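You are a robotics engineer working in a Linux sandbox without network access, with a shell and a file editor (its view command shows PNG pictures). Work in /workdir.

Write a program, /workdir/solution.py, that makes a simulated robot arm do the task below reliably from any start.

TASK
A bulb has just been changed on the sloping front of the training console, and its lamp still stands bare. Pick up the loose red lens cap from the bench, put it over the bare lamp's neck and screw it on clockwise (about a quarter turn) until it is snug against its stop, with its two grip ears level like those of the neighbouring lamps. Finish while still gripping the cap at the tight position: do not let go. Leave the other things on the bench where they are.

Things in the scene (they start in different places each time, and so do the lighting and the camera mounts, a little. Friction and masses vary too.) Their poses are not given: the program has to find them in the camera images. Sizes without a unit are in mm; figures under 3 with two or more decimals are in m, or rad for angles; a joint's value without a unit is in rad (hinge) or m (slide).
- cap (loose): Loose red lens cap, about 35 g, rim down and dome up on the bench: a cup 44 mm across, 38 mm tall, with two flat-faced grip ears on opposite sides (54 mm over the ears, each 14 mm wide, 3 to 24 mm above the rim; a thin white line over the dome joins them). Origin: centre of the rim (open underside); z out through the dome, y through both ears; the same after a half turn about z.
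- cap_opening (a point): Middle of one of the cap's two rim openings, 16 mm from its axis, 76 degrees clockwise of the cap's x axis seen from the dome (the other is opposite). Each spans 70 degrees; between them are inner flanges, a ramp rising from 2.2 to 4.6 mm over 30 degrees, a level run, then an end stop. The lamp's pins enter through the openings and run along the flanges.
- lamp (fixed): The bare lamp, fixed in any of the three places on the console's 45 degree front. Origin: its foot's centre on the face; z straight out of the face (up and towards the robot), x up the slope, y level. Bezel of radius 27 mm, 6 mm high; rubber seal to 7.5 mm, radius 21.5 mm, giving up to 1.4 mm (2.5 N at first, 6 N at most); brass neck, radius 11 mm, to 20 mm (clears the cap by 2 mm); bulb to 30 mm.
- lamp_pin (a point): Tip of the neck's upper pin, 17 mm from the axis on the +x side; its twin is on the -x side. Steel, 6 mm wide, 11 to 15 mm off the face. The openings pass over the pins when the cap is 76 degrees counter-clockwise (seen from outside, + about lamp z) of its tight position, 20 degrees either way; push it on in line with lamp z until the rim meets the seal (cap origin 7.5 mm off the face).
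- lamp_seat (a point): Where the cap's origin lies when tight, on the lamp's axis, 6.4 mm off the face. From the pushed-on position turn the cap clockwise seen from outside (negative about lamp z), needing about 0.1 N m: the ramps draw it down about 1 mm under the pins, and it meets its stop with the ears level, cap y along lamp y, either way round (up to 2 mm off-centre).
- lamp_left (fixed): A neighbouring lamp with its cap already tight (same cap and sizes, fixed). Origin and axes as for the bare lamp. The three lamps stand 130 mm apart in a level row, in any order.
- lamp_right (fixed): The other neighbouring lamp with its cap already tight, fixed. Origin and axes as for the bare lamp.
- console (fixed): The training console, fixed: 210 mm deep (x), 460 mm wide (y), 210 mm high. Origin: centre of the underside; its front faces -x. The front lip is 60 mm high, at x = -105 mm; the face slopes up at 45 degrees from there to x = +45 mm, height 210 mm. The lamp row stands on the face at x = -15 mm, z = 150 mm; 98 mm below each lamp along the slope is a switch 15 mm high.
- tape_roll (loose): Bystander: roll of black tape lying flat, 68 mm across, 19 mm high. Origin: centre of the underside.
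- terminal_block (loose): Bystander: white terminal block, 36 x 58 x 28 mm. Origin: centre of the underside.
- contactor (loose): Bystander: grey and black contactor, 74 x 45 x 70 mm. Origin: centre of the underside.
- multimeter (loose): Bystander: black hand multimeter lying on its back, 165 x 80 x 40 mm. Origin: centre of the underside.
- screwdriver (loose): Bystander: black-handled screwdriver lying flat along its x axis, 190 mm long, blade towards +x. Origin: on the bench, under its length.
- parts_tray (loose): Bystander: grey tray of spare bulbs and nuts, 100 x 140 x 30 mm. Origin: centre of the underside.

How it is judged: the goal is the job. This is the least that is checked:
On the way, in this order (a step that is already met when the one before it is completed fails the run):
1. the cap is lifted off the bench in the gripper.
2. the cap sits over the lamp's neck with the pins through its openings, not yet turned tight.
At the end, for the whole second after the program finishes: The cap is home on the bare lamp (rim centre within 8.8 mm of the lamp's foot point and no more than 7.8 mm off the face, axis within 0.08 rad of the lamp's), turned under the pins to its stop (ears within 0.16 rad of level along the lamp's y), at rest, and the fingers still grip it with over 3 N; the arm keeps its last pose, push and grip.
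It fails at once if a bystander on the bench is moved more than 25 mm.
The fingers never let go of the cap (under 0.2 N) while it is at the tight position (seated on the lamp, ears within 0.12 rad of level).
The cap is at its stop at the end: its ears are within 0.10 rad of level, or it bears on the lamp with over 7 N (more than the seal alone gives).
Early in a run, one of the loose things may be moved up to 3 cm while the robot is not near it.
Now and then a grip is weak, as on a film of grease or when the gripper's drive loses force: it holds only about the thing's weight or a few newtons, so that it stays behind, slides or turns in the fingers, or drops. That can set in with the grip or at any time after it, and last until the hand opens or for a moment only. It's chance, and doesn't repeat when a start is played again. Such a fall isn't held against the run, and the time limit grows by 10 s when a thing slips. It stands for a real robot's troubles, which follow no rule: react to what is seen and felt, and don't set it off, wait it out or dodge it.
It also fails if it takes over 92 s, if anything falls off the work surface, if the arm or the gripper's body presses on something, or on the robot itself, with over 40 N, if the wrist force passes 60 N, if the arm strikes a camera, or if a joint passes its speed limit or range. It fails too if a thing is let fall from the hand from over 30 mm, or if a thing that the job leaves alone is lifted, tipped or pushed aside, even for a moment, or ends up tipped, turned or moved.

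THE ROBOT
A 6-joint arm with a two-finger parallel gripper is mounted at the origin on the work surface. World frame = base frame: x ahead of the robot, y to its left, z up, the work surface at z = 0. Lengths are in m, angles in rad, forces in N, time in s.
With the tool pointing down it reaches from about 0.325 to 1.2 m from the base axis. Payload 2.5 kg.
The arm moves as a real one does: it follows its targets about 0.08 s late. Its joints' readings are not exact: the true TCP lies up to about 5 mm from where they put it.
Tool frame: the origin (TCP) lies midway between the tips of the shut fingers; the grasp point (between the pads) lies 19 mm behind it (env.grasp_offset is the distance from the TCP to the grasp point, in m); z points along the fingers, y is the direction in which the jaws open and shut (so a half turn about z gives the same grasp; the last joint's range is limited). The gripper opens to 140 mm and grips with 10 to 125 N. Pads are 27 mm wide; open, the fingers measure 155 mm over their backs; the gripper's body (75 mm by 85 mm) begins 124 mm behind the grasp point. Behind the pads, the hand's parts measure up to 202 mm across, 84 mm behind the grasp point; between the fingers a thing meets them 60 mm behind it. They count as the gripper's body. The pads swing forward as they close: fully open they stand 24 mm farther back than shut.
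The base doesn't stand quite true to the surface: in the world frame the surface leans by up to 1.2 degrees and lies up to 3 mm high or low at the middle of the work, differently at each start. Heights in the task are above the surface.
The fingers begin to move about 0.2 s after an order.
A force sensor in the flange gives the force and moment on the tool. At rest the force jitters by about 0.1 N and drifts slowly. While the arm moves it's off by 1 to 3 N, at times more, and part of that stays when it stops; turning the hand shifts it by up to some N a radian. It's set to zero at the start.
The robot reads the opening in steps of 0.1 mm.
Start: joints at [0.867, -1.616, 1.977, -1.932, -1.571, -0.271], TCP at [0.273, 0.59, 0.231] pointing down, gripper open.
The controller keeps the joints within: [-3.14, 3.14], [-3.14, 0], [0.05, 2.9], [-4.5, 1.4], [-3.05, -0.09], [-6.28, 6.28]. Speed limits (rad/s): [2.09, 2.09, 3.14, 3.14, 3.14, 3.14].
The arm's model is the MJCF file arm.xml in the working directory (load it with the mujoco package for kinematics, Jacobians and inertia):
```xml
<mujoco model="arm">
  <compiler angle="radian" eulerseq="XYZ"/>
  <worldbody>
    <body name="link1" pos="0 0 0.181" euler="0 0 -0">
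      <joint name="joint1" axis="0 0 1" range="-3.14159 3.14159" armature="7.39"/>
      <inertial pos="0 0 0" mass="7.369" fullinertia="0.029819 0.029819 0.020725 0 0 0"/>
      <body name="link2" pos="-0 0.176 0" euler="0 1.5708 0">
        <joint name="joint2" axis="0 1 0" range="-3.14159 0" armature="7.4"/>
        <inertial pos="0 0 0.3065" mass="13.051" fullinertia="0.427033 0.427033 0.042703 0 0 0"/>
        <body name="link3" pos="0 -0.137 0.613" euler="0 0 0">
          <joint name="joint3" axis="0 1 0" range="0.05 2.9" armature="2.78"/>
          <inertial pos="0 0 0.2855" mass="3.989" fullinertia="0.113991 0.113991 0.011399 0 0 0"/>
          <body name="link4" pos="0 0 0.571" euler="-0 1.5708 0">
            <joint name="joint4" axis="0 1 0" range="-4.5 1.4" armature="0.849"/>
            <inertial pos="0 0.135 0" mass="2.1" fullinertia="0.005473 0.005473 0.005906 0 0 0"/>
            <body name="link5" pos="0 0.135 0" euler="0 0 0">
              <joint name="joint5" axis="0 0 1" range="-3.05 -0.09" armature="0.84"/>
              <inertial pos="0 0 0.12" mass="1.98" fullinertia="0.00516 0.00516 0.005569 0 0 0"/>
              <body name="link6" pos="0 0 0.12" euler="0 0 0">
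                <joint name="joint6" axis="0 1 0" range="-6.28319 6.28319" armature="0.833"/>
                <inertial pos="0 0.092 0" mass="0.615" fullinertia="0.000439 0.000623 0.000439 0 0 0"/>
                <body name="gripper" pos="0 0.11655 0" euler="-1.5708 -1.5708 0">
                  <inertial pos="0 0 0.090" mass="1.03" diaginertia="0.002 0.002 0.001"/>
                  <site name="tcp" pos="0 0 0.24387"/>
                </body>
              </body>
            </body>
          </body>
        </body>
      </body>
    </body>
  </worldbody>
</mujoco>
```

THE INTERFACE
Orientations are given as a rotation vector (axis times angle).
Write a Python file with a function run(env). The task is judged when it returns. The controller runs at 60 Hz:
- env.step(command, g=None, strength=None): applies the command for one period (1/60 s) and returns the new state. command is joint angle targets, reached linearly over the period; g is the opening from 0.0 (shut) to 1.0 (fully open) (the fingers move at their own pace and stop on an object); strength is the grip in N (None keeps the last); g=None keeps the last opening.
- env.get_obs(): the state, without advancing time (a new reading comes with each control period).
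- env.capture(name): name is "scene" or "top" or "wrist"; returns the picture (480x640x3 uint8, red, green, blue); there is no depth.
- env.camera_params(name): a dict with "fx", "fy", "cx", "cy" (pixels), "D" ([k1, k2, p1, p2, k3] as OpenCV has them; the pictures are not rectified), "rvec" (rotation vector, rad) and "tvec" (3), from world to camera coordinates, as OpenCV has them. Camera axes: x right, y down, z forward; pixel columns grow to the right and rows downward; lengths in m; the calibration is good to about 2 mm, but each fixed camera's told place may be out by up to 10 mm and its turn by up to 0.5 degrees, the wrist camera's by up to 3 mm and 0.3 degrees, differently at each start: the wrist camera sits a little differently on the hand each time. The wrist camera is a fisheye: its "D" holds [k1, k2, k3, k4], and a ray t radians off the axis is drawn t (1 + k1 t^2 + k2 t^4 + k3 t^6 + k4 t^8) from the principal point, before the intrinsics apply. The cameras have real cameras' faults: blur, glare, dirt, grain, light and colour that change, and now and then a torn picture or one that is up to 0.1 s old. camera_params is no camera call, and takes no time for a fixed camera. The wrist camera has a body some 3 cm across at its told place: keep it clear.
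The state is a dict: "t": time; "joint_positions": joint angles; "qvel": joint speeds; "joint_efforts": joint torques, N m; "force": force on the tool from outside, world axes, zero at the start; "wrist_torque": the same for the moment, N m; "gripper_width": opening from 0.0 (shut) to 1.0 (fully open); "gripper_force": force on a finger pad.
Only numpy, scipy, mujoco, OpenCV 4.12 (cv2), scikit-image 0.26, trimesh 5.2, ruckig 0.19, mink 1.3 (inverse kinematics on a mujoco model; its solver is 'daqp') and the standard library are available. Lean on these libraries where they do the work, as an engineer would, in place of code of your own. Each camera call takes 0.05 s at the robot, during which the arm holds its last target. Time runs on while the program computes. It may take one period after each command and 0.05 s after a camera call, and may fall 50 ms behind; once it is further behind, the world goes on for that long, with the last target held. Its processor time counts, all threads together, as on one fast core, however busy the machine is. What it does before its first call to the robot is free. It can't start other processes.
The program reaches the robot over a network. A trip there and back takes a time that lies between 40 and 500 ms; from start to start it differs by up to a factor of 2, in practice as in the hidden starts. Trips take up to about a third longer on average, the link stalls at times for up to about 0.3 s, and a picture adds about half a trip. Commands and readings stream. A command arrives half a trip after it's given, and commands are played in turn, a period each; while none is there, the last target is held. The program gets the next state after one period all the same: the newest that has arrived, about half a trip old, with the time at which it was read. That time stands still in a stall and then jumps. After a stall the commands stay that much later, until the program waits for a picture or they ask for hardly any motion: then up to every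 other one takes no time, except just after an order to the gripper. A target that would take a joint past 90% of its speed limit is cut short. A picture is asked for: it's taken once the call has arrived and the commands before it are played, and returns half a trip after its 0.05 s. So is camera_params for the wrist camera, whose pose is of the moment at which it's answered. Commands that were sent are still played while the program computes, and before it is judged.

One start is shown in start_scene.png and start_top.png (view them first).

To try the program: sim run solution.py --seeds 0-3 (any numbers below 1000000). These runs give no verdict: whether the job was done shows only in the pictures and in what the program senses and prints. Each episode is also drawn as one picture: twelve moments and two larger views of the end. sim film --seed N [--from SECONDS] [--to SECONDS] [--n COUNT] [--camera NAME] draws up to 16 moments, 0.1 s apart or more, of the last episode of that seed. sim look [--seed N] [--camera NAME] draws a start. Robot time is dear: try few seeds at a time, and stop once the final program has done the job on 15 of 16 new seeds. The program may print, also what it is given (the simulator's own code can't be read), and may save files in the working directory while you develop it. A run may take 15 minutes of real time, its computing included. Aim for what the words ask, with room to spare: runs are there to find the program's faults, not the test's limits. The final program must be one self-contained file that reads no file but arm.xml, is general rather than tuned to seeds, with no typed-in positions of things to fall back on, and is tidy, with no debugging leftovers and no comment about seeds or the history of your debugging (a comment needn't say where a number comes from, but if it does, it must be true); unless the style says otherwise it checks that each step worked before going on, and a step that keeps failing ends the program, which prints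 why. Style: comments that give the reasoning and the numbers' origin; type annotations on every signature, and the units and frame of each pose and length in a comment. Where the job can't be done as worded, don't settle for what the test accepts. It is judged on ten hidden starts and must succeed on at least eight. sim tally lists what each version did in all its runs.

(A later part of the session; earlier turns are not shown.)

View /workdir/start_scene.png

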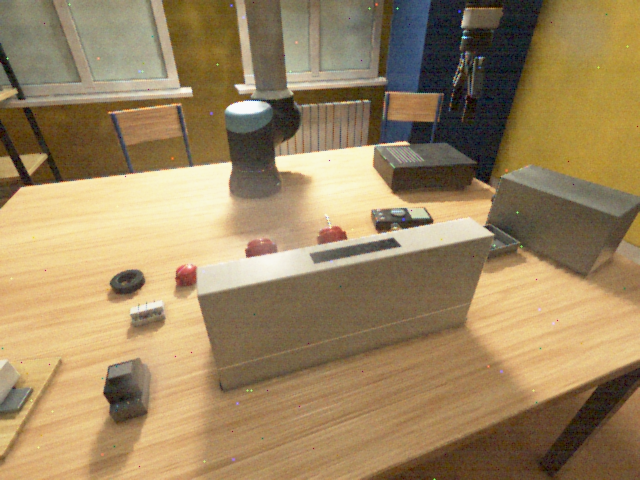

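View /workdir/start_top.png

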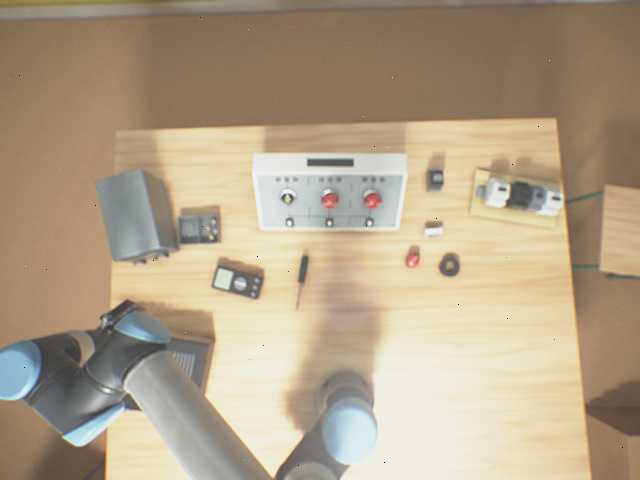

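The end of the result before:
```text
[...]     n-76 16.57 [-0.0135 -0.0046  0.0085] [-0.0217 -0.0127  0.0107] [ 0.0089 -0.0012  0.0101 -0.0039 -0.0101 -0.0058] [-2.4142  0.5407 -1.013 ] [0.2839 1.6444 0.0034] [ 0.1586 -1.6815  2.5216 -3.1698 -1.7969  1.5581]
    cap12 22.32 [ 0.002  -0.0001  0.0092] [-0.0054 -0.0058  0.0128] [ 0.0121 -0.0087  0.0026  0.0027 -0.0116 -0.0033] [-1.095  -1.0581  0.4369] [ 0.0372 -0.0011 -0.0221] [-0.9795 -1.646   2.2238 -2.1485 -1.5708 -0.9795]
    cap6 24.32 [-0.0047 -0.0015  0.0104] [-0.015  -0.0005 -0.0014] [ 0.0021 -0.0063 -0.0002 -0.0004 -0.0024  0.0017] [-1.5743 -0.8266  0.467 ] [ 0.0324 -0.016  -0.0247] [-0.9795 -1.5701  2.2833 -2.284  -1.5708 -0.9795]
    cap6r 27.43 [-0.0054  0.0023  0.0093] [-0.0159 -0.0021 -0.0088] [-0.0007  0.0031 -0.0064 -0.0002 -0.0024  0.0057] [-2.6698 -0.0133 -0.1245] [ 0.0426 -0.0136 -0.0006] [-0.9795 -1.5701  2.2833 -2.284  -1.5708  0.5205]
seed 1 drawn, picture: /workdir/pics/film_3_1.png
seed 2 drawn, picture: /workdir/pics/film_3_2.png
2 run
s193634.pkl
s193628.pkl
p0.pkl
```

```bash
cd /workdir; cat > mont.py <<'E'
import pickle,sys,cv2,numpy as np
o=pickle.load(open(sys.argv[1],'rb'))
im=[v['im'][...,::-1] for v in o['views']]+[o['top'][...,::-1]]
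cv2.imwrite(sys.argv[2],np.vstack([np.hstack(im[i:i+3]) for i in (0,3,6)]))
E
python mont.py d/s193628.pkl m.png; python mont.py d/s193634.pkl m2.png
```

View /workdir/m.png

View /workdir/m2.png

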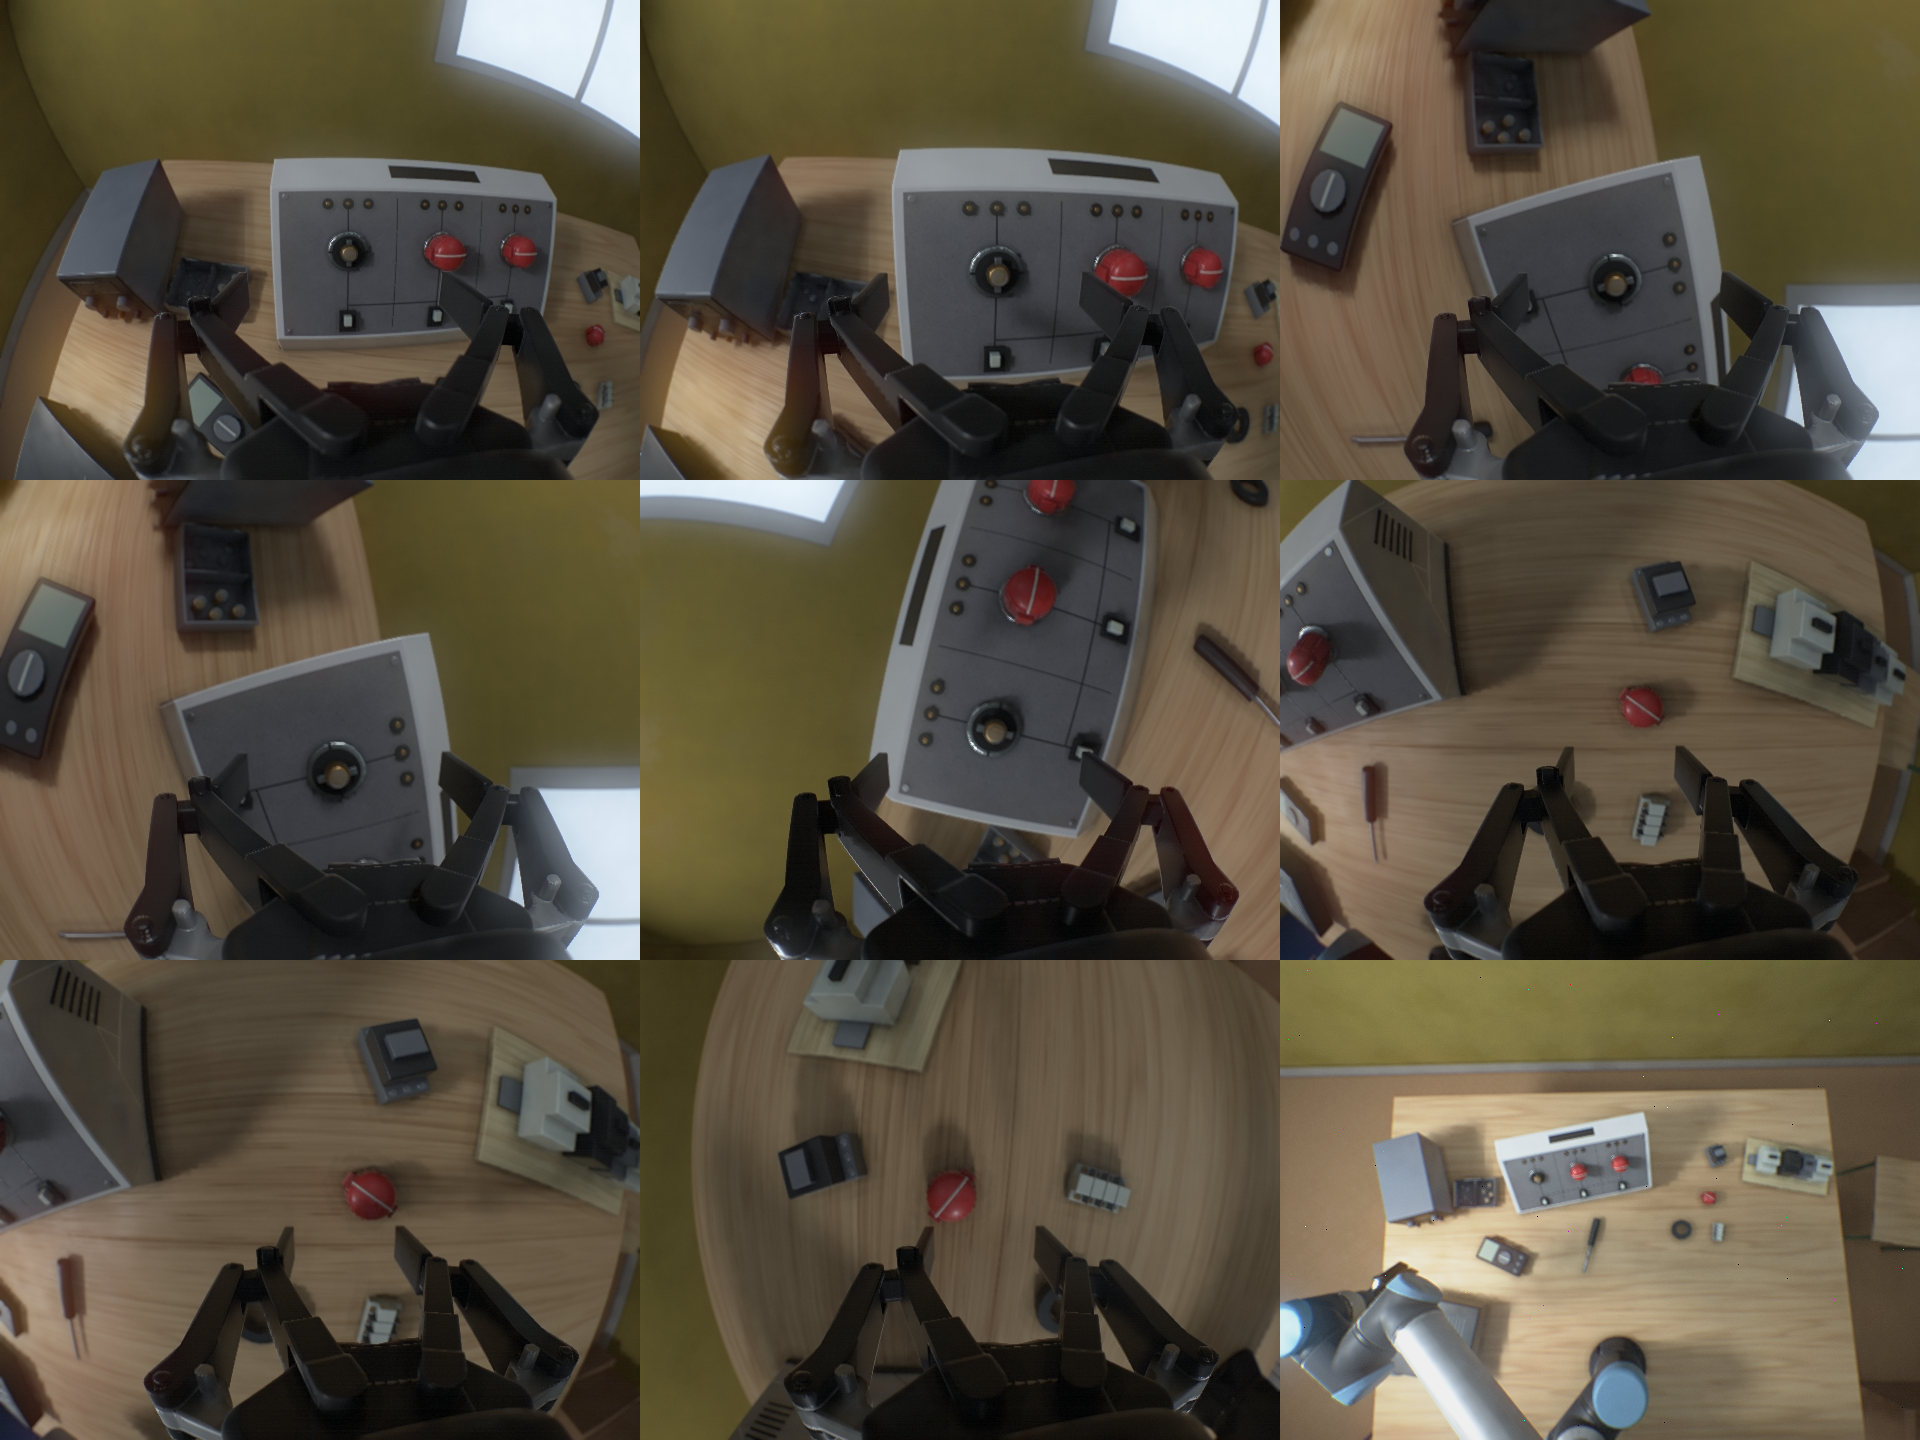

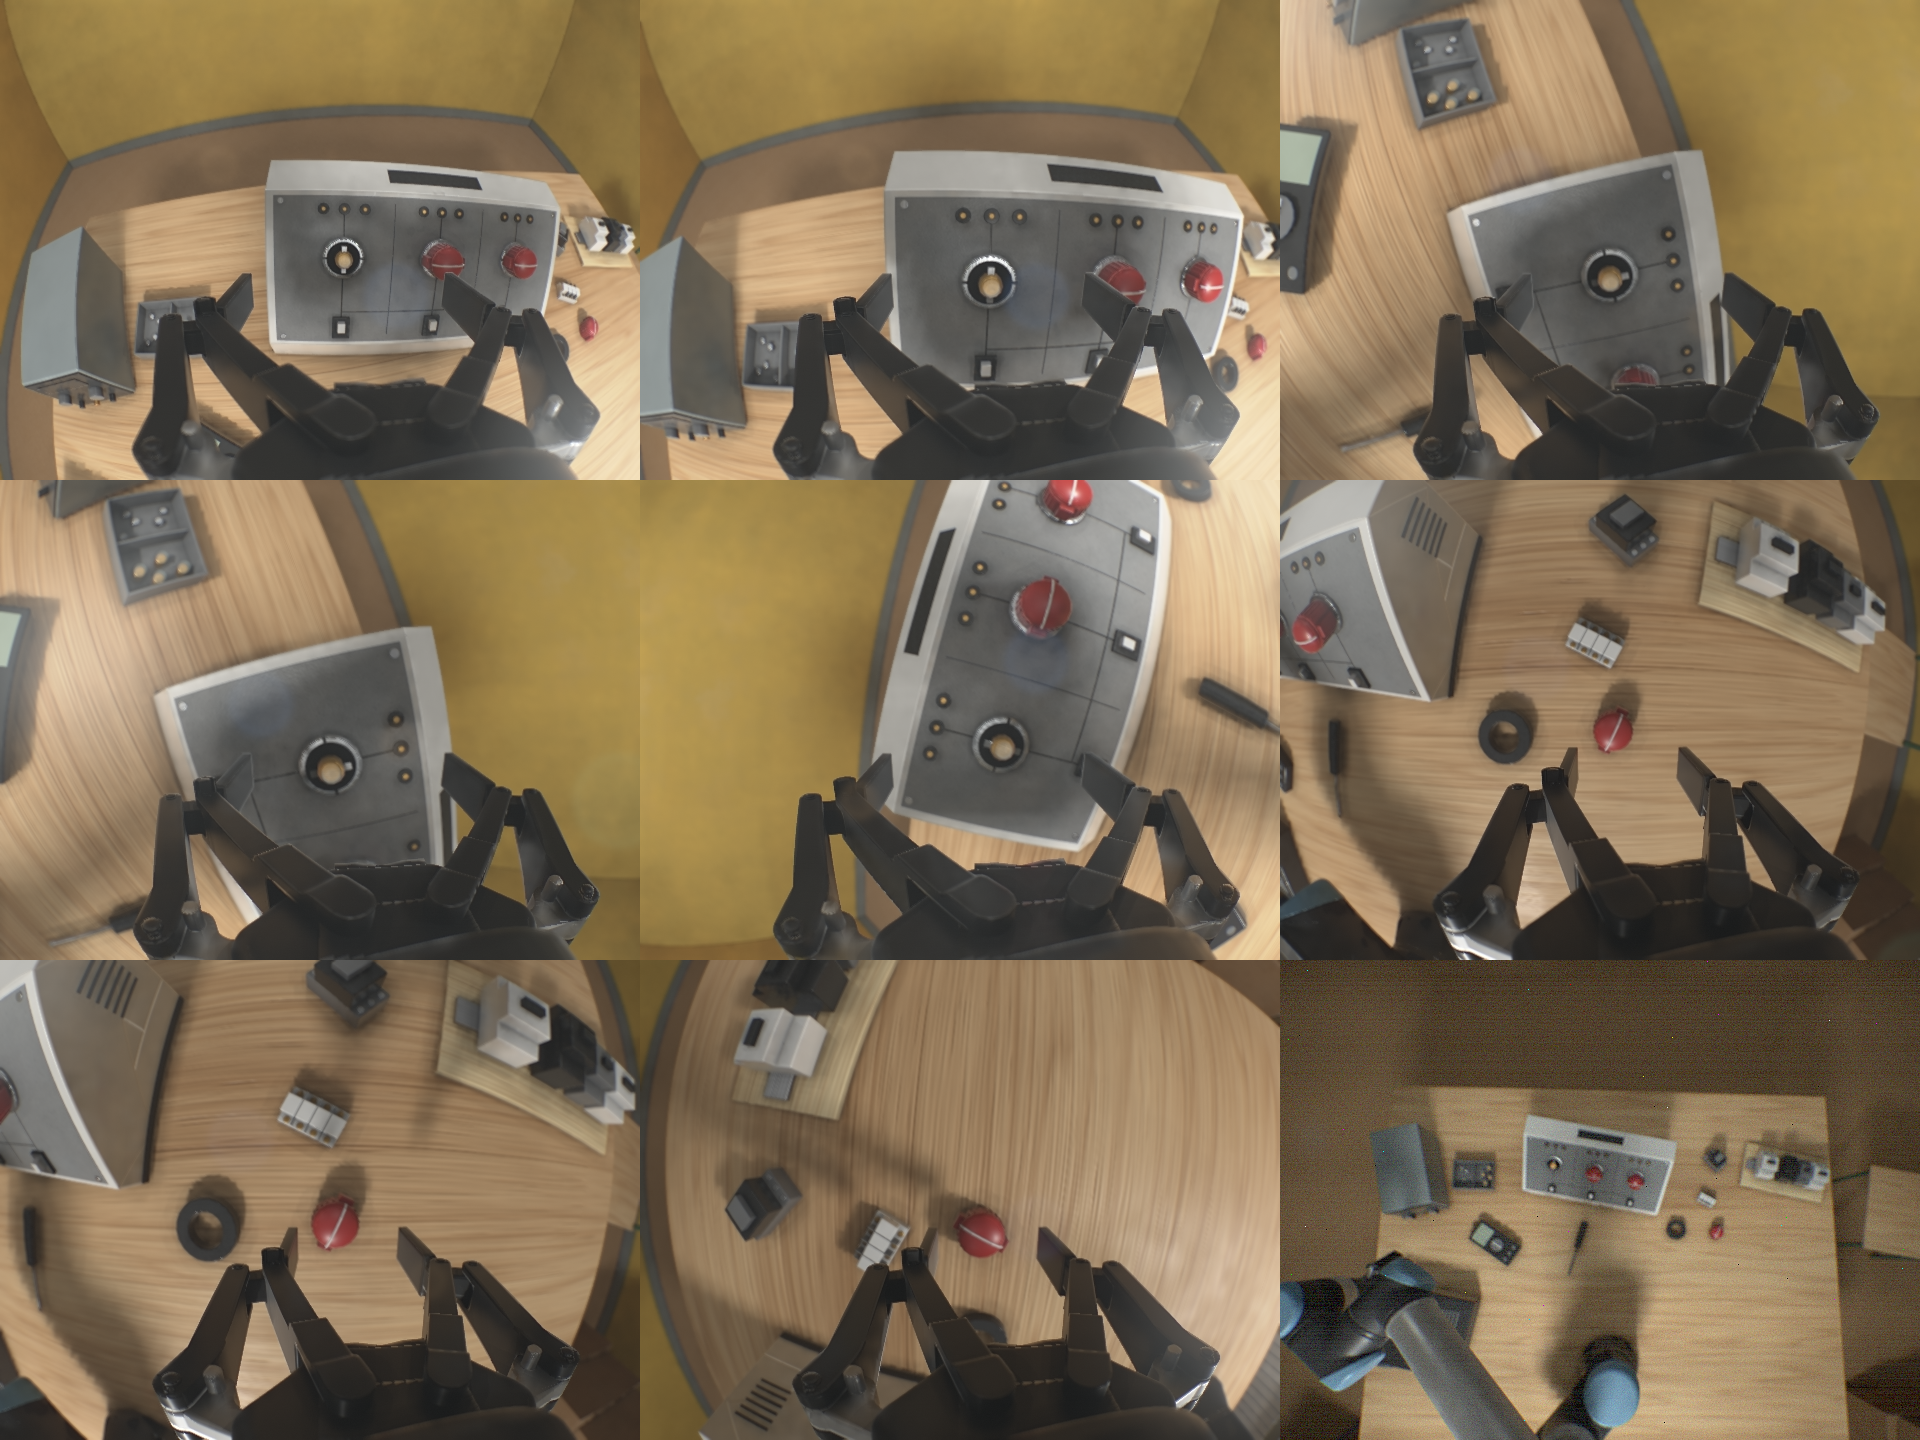

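```bash
cd /workdir; python - <<'E'
import pickle,cv2,numpy as np
rows=[]
for f,cs in (('d/s193628.pkl',[(1,357,272),(3,337,290),(4,355,250),(6,370,235),(1,482,272)]),('d/s193634.pkl',[(1,350,281),(3,331,286),(4,361,265),(6,335,263),(4,402,128)])):
    o=pickle.load(open(f,'rb'))
    rows.append(np.hstack([cv2.resize(o['views'][i]['im'][y-40:y+40,x-40:x+40,::-1],None,fx=5,fy=5,interpolation=cv2.INTER_CUBIC) for i,x,y in cs]))
cv2.imwrite('m.png',np.vstack(rows))
E
```

View /workdir/m.png

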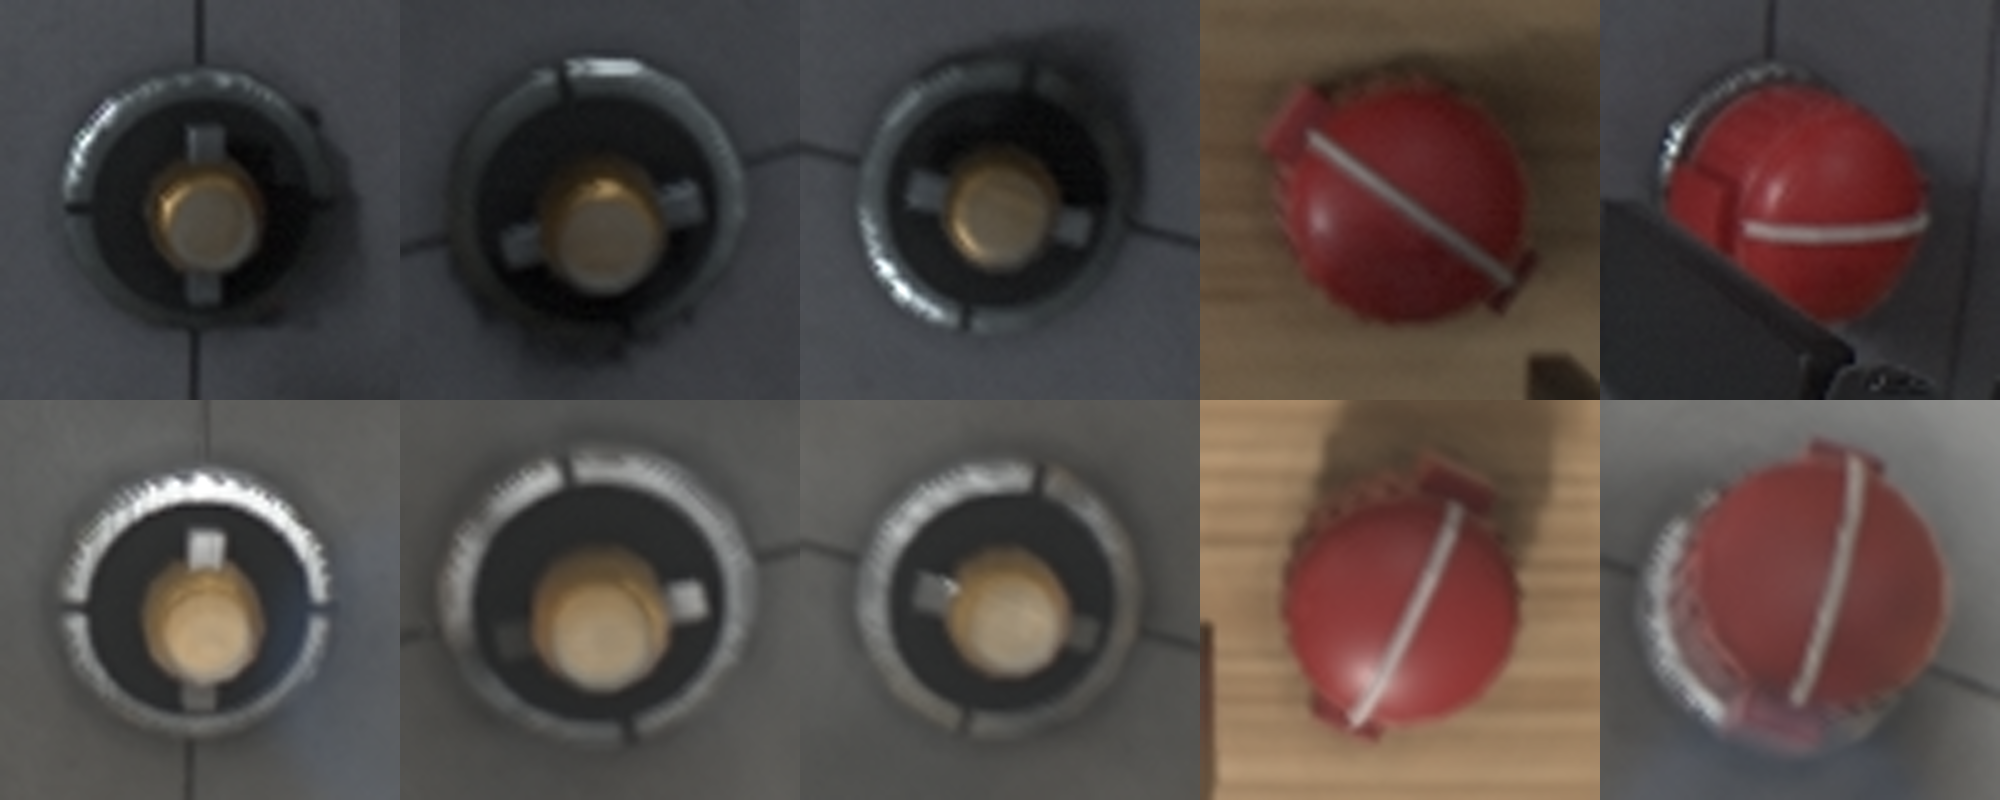

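```bash
cd /workdir; cat > rect.py <<'E'
exec(open('base.py').read())
from scipy.optimize import least_squares
def proj(c,C,P):
    Pc=(P-C[:3,3])@C[:3,:3]
    return cv2.fisheye.projectPoints(Pc[None].copy(),np.zeros(3),np.zeros(3),Kof(c),c['D'])[0][0]
o=pickle.load(open('d/s193634.pkl','rb'))
rows=[]
for i in (0,1,4,3):
    v=o['views'][i]; F=o['F']
    X,Y=np.meshgrid(np.arange(110,-150,-0.5),np.arange(140,-400,-0.5),indexing='ij')
    P=np.c_[X.ravel(),Y.ravel(),0*X.ravel()]/1e3@F[:3,:3].T+F[:3,3]
    uv=proj(v['c'],campose(v['c']),P).reshape(*X.shape,2).astype(np.float32)
    rows.append(cv2.remap(v['im'],uv[...,0],uv[...,1],cv2.INTER_CUBIC)[...,::-1])
cv2.imwrite('m.png',np.vstack([np.hstack(rows[:2]),np.hstack(rows[2:])]))
E
python rect.py
```

View /workdir/m.png

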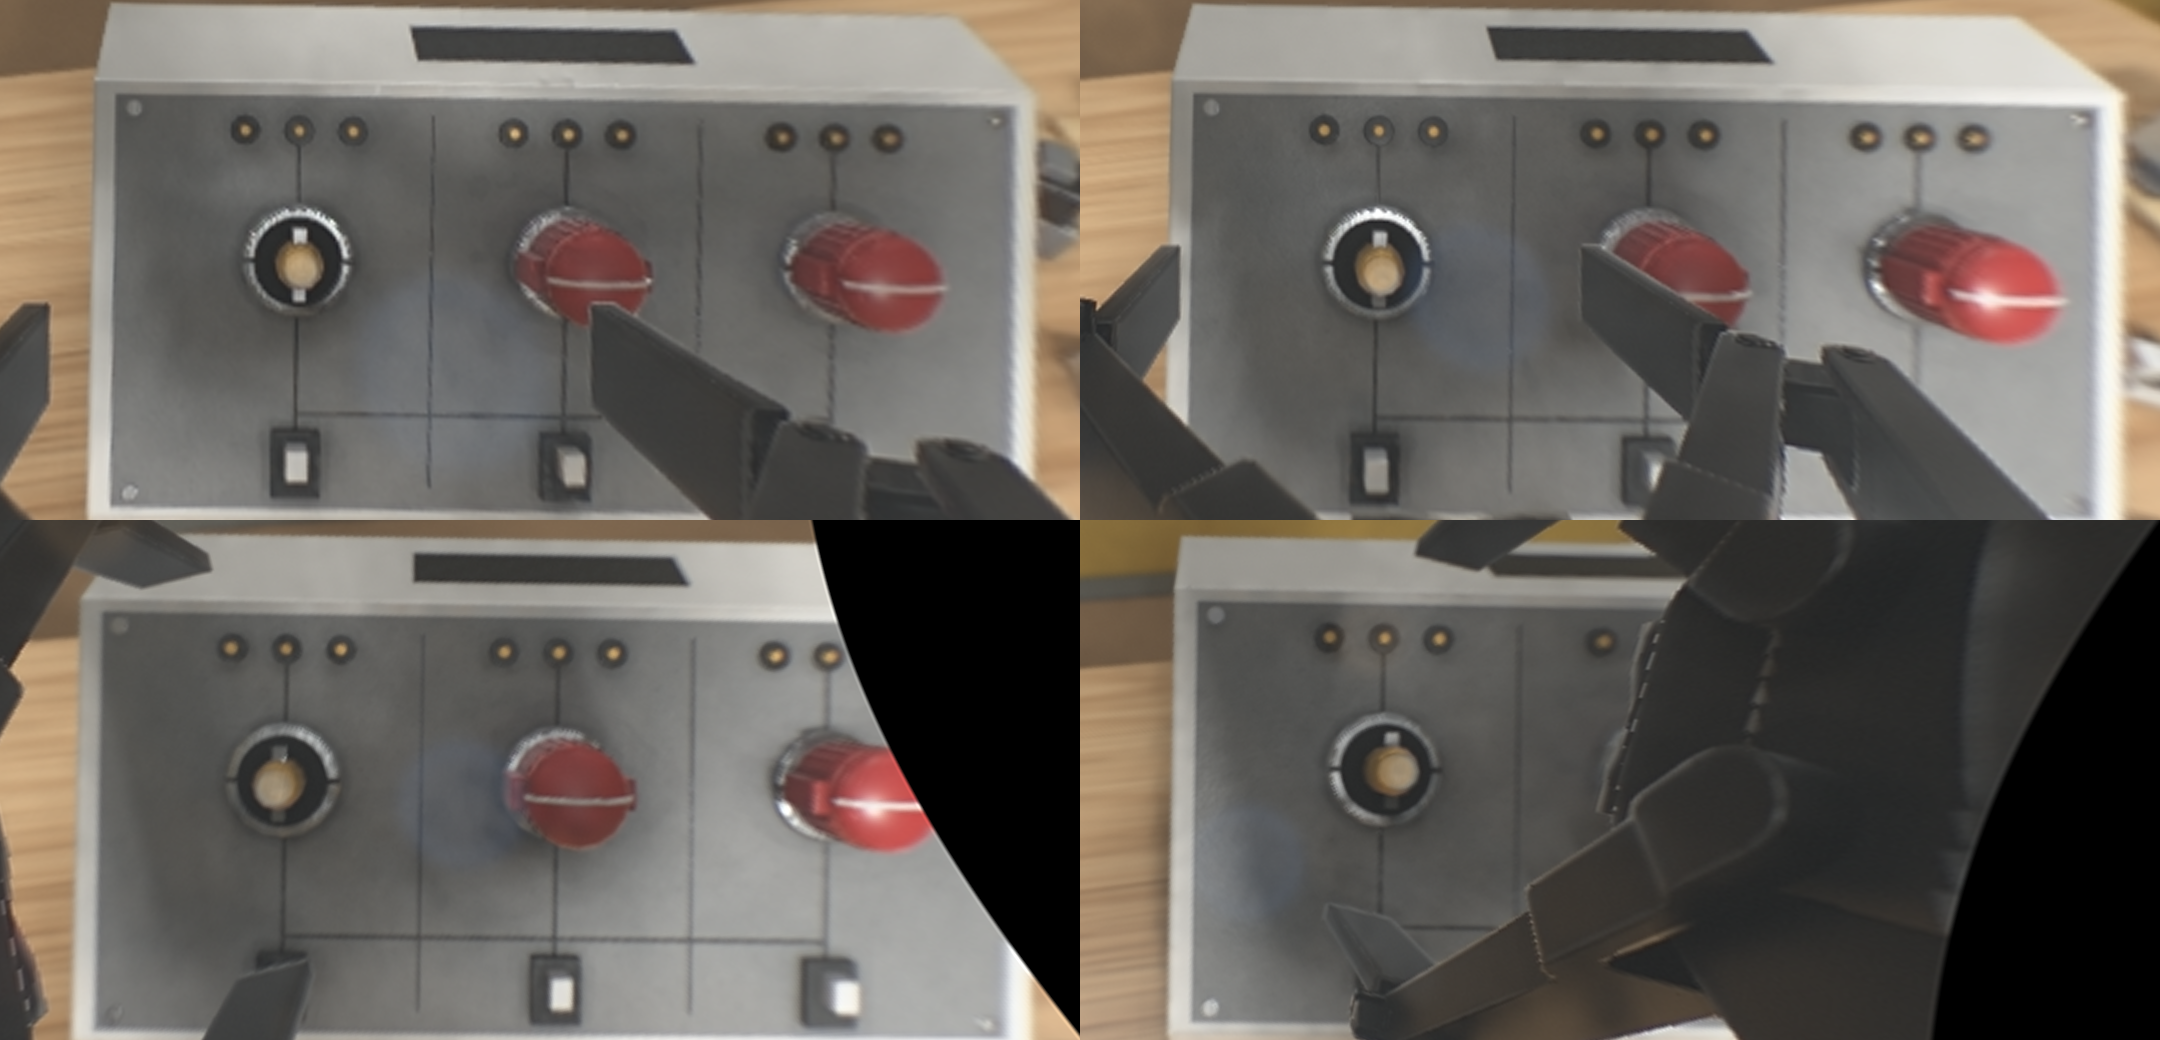

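```bash
cd /workdir; cat > vis.py <<'E'
from __future__ import annotations
from dataclasses import dataclass
from typing import Callable
import itertools
import cv2, numpy as np
from numpy.linalg import inv, norm
from scipy.optimize import least_squares
from scipy.spatial.transform import Rotation
Array=np.ndarray
MM=1e-3
def pose(rotvec=(0,0,0), position=(0,0,0)):
    out=np.eye(4); out[:3,:3]=cv2.Rodrigues(np.array(rotvec,float))[0]; out[:3,3]=position; return out
def shift(x=0.,y=0.,z=0.): return pose(position=(x,y,z))
def turn(x=0.,y=0.,z=0.): return pose(rotvec=(x,y,z))
def nudge(d): return pose(d[3:],d[:3])
def apply(T,P): return P@T[:3,:3].T+T[:3,3]
def difference(a,b):
    d=inv(a)@b; return np.r_[d[:3,3],Rotation.from_matrix(d[:3,:3]).as_rotvec()]

class Lens:
    def __init__(self,c):
        self.K=np.array([[c['fx'],0,c['cx']],[0,c['fy'],c['cy']],[0,0,1.]]); self.D=np.array(c['D'],float)
        self.model=cv2.fisheye if len(self.D)==4 else cv2
    def project(self,P):
        return self.model.projectPoints(np.ascontiguousarray(P[None]),np.zeros(3),np.zeros(3),self.K,self.D)[0].reshape(-1,2)
    def rays(self,uv):
        u=self.model.undistortPoints(np.array(uv,float).reshape(-1,1,2),self.K,self.D).reshape(-1,2)
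        return np.c_[u,np.ones(len(u))]

class View:
    def __init__(self,im,lens,hand,opening=None):
        self.im=im; self.lens=lens; self.hand=hand; self.opening=opening
        if opening is None: im=cv2.medianBlur(im,3)
        r,g,b=cv2.split(cv2.GaussianBlur(im.astype(np.float32),(0,0),0.7))
        s=r+g+b+30
        self.layers={'grey':s/3,'green':g+10,'red':(r-2*g+np.minimum(b,g+0.15*r))/s,'brass':(r-b)/s}

@dataclass
class Edge:
    points: Array   # (n,3)
    along: Array    # (n,3) second point further along
    layer: str
    kind: str
    floor: float
    sigma: float=1.0
    tag: str=''

def curve(P,*a,**k): return Edge((P[1:]+P[:-1])/2,P[1:],*a,**k)
def ring(r,z,n=48):
    t=np.linspace(0,2*np.pi,n+1); return np.c_[r*np.cos(t),r*np.sin(t),np.full(n+1,z)]
def line(a,b,step=8*MM):
    a=np.array(a,float);b=np.array(b,float); return np.linspace(a,b,int(norm(b-a)/step)+2)

def outline(solids,eye,step=2*MM):
    """Silhouette of a union of convex solids from eye; runs counter-clockwise as the eye sees it."""
    z=np.mean(solids[0],0)-eye; dist=norm(z); z/=dist
    x=np.cross(z,np.eye(3)[np.argmin(abs(z))]); x/=norm(x); B=np.c_[x,np.cross(z,x),z]
    def flat(P):
        Q=(P-eye)@B; return (Q[:,:2]/Q[:,2:]*dist/MM).astype(np.float32)
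    hulls=[S[cv2.convexHull(flat(S),clockwise=True,returnPoints=False)[:,0]] for S in solids]
    polys=[flat(H) for H in hulls]
    pts=[];nxt=[]
    for i,H in enumerate(hulls):
        H=np.vstack([H,H[:1]]); s=np.r_[0,np.cumsum(norm(np.diff(flat(H),axis=0),axis=1))]*MM
        u=np.arange(0,s[-1],step)
        a,m,b=[np.stack([np.interp(u+o,s[:-1],H[:-1,k],period=s[-1]) for k in range(3)],1) for o in (-0.3*MM,0,0.3*MM)]
        keep=[all(cv2.pointPolygonTest(polys[j],tuple(map(float,p)),True)<-1.0 for j in range(len(hulls)) if j!=i) for p in flat(m)]
        pts.append(m[keep]); nxt.append((m+b-a)[keep])
    return np.vstack(pts),np.vstack(nxt)

def hidden(P,eye,opening):
    """P, eye in tool frame"""
    out=np.zeros(len(P),bool)
    tip=-0.024*(opening/0.14)**2.5+0.004
    for x in (-0.016,0.0,0.016):
        t=(x-eye[0])/(P[:,0]-eye[0]); c=eye+t[:,None]*(P-eye)
        out|=(t>0)&(t<1)&(c[:,2]<tip)&((abs(c[:,1])>opening/2-0.003)|(c[:,2]<-0.07))
    return out

def match(view,mount,obj,e,reach):
    cam=inv(view.hand@mount)@obj
    uv=view.lens.project(apply(cam,e.points)); t=view.lens.project(apply(cam,e.along))-uv
    t/=norm(t,axis=1,keepdims=True)+1e-12; n=np.c_[-t[:,1],t[:,0]]
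    ok=(uv>8).all(1)&(uv<[631,471]).all(1)
    if view.opening is not None: ok&=~hidden(apply(inv(view.hand)@obj,e.points),mount[:3,3],view.opening)
    if not ok.any(): return np.zeros((0,3)),np.zeros((0,2)),np.zeros((0,2)),0
    P,uv,t,n=e.points[ok],uv[ok],t[ok],n[ok]
    s=np.arange(-reach-3,reach+3.1,0.5); prof=0
    for o in (-1,0,1):
        g=(uv[:,None]+o*t[:,None]+s[None,:,None]*n[:,None]).astype(np.float32)
        prof=prof+cv2.remap(view.layers[e.layer],g[...,0],g[...,1],cv2.INTER_CUBIC,borderMode=cv2.BORDER_REPLICATE)/3
    m=len(s); at=lambda k: prof[:,5+k:m-5+k]
    if e.kind=='rise': r=at(2)-at(-2)
    elif e.kind=='fall': r=at(-2)-at(2)
    elif e.kind=='dark': r=(at(4)+at(-4))/2-at(0)-abs(at(4)-at(-4))/4
    else: r=at(0)-(at(5)+at(-5))/2
    k=r[:,1:-1].argmax(1)+1; i=np.arange(len(k)); a,b,c=r[i,k-1],r[i,k],r[i,k+1]
    level=at(0)[i,k] if e.layer in('grey','green') else 1
    good=(b>=a)&(b>=c)&(b>e.floor*level)
    d=s[5+k]+0.25*(a-c)/np.minimum(a-2*b+c,-1e-9)
    return P[good],(uv+d[:,None]*n)[good],n[good],len(P)

def fit(views,model,obj,obj_sigma,mount,mount_sigma,reaches,start=None):
    sig=np.r_[obj_sigma,mount_sigma]; free=sig>0
    def unpack(x):
        d=np.zeros(12); d[free]=x*sig[free]; return obj@nudge(d[:6]),mount@nudge(d[6:])
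    x=np.zeros(free.sum())
    for reach in reaches:
        O,M=unpack(x); data=[];stats=[]
        for vi,v in enumerate(views):
            es=model((inv(O)@v.hand@M)[:3,3]); ms=[match(v,M,O,e,reach) for e in es]
            P,uv,n=[np.vstack([m[k] for m in ms]) for k in range(3)]
            w=np.concatenate([np.full(len(m[0]),1/e.sigma) for e,m in zip(es,ms)])
            stats+=[(vi,e.tag,len(m[0]),m[3]) for e,m in zip(es,ms)]
            if len(P): data.append((v,P,uv,n,w))
        W=np.concatenate([d[4] for d in data])
        def errors(x):
            O,M=unpack(x)
            return np.concatenate([((v.lens.project(apply(inv(v.hand@M)@O,P))-uv)*n).sum(1) for v,P,uv,n,w in data])
        c=max(0.5,reach/4)
        def res(x):
            r=errors(x); return np.r_[W*np.sign(r)*c*np.sqrt(np.log1p((r/c)**2)),x]
        x=least_squares(res,x,max_nfev=6,diff_step=None,ftol=1e-3).x
    O,M=unpack(x); r=errors(x)
    return O,M,r,stats,data
E
cat > t1.py <<'E'
from vis import *
import pickle,sys,time
np.set_printoptions(precision=2,suppress=True,linewidth=150)
def campose(c): return inv(pose(c['rvec'],c['tvec']))
TOP,BOT,SIDE=0.081,-0.123,0.220
NECK=np.vstack([ring(.011,.0075),ring(.011,.020),ring(.009,.028),ring(.007,.030)])
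def console(slot):
    def model(eye):
        o=np.array([0,-slot*0.13,0])
        c=[(TOP,-SIDE,0),(TOP,SIDE,0),(BOT,SIDE,0),(BOT,-SIDE,0)]
        es=[curve(line(c[i],c[(i+1)%4])[1:-1]+o,'grey','rise',0.08,2.0,tag=f'b{i}') for i in range(4)]
        es+=[curve(line((.068,y,0),(-.104,y,0))+o,'grey','dark',0.03,2.0,tag='div') for y in (-.065,.065)]
        es+=[curve(line((-.074,-.125,0),(-.074,.125,0))+o,'grey','dark',0.03,2.0,tag='hor')]
        es+=[curve(ring(.0215,.007),'grey','rise',0.1,1.0,tag='seal')]
        es+=[Edge(*outline([NECK],eye),'brass','fall',0.03,20.0,tag='neck')]
        return es
    return model
def report(r,stats,data,views,O,M,name='m.png',crop=None):
    k=0
    for vi,tag,n,tot in stats:
        x=r[k:k+n];k+=n
        if tot: print(f'{vi}{tag}:{n}/{tot} {np.median(x) if n else 0:+.2f}±{1.48*np.median(abs(x-np.median(x))) if n else 0:.2f}',end=' | ')
    print()
if __name__=='__main__':
  for f in sys.argv[1:]:
    o=pickle.load(open(f,'rb')); lens=Lens(o['cw'])
    X=inv(o['views'][0]['T'])@campose(o['views'][0]['c'])
    vs=[View(v['im'],lens,v['T'],v['w']*0.14) for v in o['views'][:5]]
    t=time.time()
    O,M,r,st,da=fit(vs[:1],console(1),o['F'],[.02,.02,.02,.02,.02,.05],X,[0]*6,[14,8,4,2])
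    print(difference(o['F'],O)*1e3,time.time()-t);t=time.time()
    O1=O
    for sel in ([0,1,2,3,4],[0,3,4],[1,2,4],[2,4]):
        O,M,r,st,da=fit([vs[i] for i in sel],console(1),O1,[.02,.02,.02,.02,.02,.05],X,[.002]*3+[.004]*3,[6,3,2])
        print(sel,difference(O1,O)*1e3,difference(X,M)*1e3,time.time()-t);t=time.time()
        if len(sel)==5: report(r,st,da,vs,O,M); print(O)
E
python t1.py d/s1936*.pkl
```

```text
[-11.02 -15.35  -1.64  11.44   9.26   4.43] 0.02776646614074707
[0, 1, 2, 3, 4] [ 1.17 -1.08 -0.35 -5.48 30.79  1.9 ] [0.59 0.1  0.02 3.16 1.38 0.16] 0.07499051094055176
0b0:54/54 +0.67±0.61 | 0b1:16/16 -0.08±0.31 | 0b3:13/13 +0.43±0.18 | 0div:12/12 +0.48±0.10 | 0div:16/16 +0.32±0.18 | 0seal:45/48 -0.35±0.44 | 0neck:36/36 -0.13±0.83 | 1b0:54/54 +0.52±0.82 | 1b1:12/12 -0.77±0.31 | 1b3:9/9 +0.29±0.16 | 1div:8/8 +0.96±0.16 | 1div:11/11 +0.60±0.08 | 1seal:31/40 -0.33±0.20 | 1neck:32/37 +0.38±1.12 | 2b0:15/15 +0.80±0.11 | 2b1:24/24 +0.21±0.36 | 2b2:5/5 +0.30±0.20 | 2seal:26/32 -0.20±0.12 | 2neck:26/26 +0.90±1.12 | 3b0:13/13 +0.49±0.05 | 3b1:24/24 +0.29±0.43 | 3b2:4/4 +0.32±0.11 | 3seal:19/24 -0.20±0.28 | 3neck:13/16 +0.88±0.57 | 4b0:40/40 +0.34±0.46 | 4b2:21/42 +1.98±0.39 | 4div:22/22 +1.56±0.20 | 4div:22/22 +0.85±0.16 | 4hor:32/32 +0.40±0.70 | 4seal:38/48 -0.07±0.30 | 4neck:32/36 +0.68±1.11 | 
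[[ 0.72 -0.17 -0.67  0.61]
 [ 0.12  0.99 -0.11  0.24]
 [ 0.68 -0.    0.73  0.14]
 [ 0.    0.    0.    1.  ]]
[0, 3, 4] [ 1.29 -1.09 -0.05 -3.23 21.28  0.68] [0.59 0.1  0.02 2.98 1.46 0.16] 0.04914498329162598
[1, 2, 4] [ 1.39 -0.99  1.4   0.35 12.07 -0.45] [ 0.74 -0.29 -0.05  0.54  1.44  0.07] 0.05079936981201172
[2, 4] [ 1.37 -1.03  0.48 -2.24  6.81  0.33] [ 0.67 -0.4  -0.08  0.57  1.38  0.08] 0.042916297912597656
[-17.19  -7.97   7.54 -10.22  -1.35   8.18] 0.029182910919189453
[0, 1, 2, 3, 4] [  1.79   2.44  -0.02   7.91  22.64 -26.62] [-1.15 -1.33 -0.28  1.89 -2.77 -0.54] 0.08303022384643555
0b0:54/54 +0.37±0.54 | 0b1:16/16 -0.02±0.21 | 0b3:10/10 +0.16±0.13 | 0div:10/10 +0.83±0.10 | 0div:15/15 +0.62±0.12 | 0seal:48/48 +0.18±0.23 | 0neck:37/37 -0.30±0.92 | 1b0:54/54 +0.47±0.69 | 1b1:11/11 -0.91±0.31 | 1b3:7/7 +0.36±0.16 | 1div:7/7 +1.16±0.13 | 1div:10/10 +0.96±0.06 | 1seal:32/32 -0.03±0.10 | 1neck:21/26 -0.34±0.21 | 2b0:15/15 +0.80±0.09 | 2b1:24/24 -0.20±0.26 | 2b2:6/6 +0.20±0.09 | 2seal:38/38 +0.02±0.07 | 2neck:36/37 -0.32±0.52 | 3b0:14/14 +0.48±0.02 | 3b1:24/24 -0.32±0.34 | 3b2:5/5 +0.06±0.14 | 3seal:28/28 -0.00±0.23 | 3neck:22/22 +0.14±0.58 | 4b0:39/39 +0.33±0.41 | 4b2:19/40 +1.87±0.39 | 4b3:3/3 +0.28±0.11 | 4div:22/22 +1.87±0.26 | 4div:22/22 +1.03±0.21 | 4hor:32/32 +0.52±0.64 | 4seal:48/48 -0.14±0.17 | 4neck:37/37 -0.40±0.28 | 
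[[ 0.71  0.18 -0.68  0.64]
 [-0.14  0.98  0.12  0.18]
 [ 0.69  0.01  0.72  0.14]
 [ 0.    0.    0.    1.  ]]
[0, 3, 4] [  1.9    2.39   0.49   8.4   17.89 -27.33] [-1.19 -1.1  -0.23  2.26 -2.66 -0.49] 0.056305885314941406
[1, 2, 4] [  1.9    2.41   0.94   7.71   9.52 -28.41] [-1.5  -1.29 -0.27  1.25 -0.97 -0.06] 0.0500638484954834
[2, 4] [  1.93   2.36   1.06   6.27   7.95 -28.51] [-1.47 -1.2  -0.24  1.46 -1.12 -0.09] 0.04092216491699219
```

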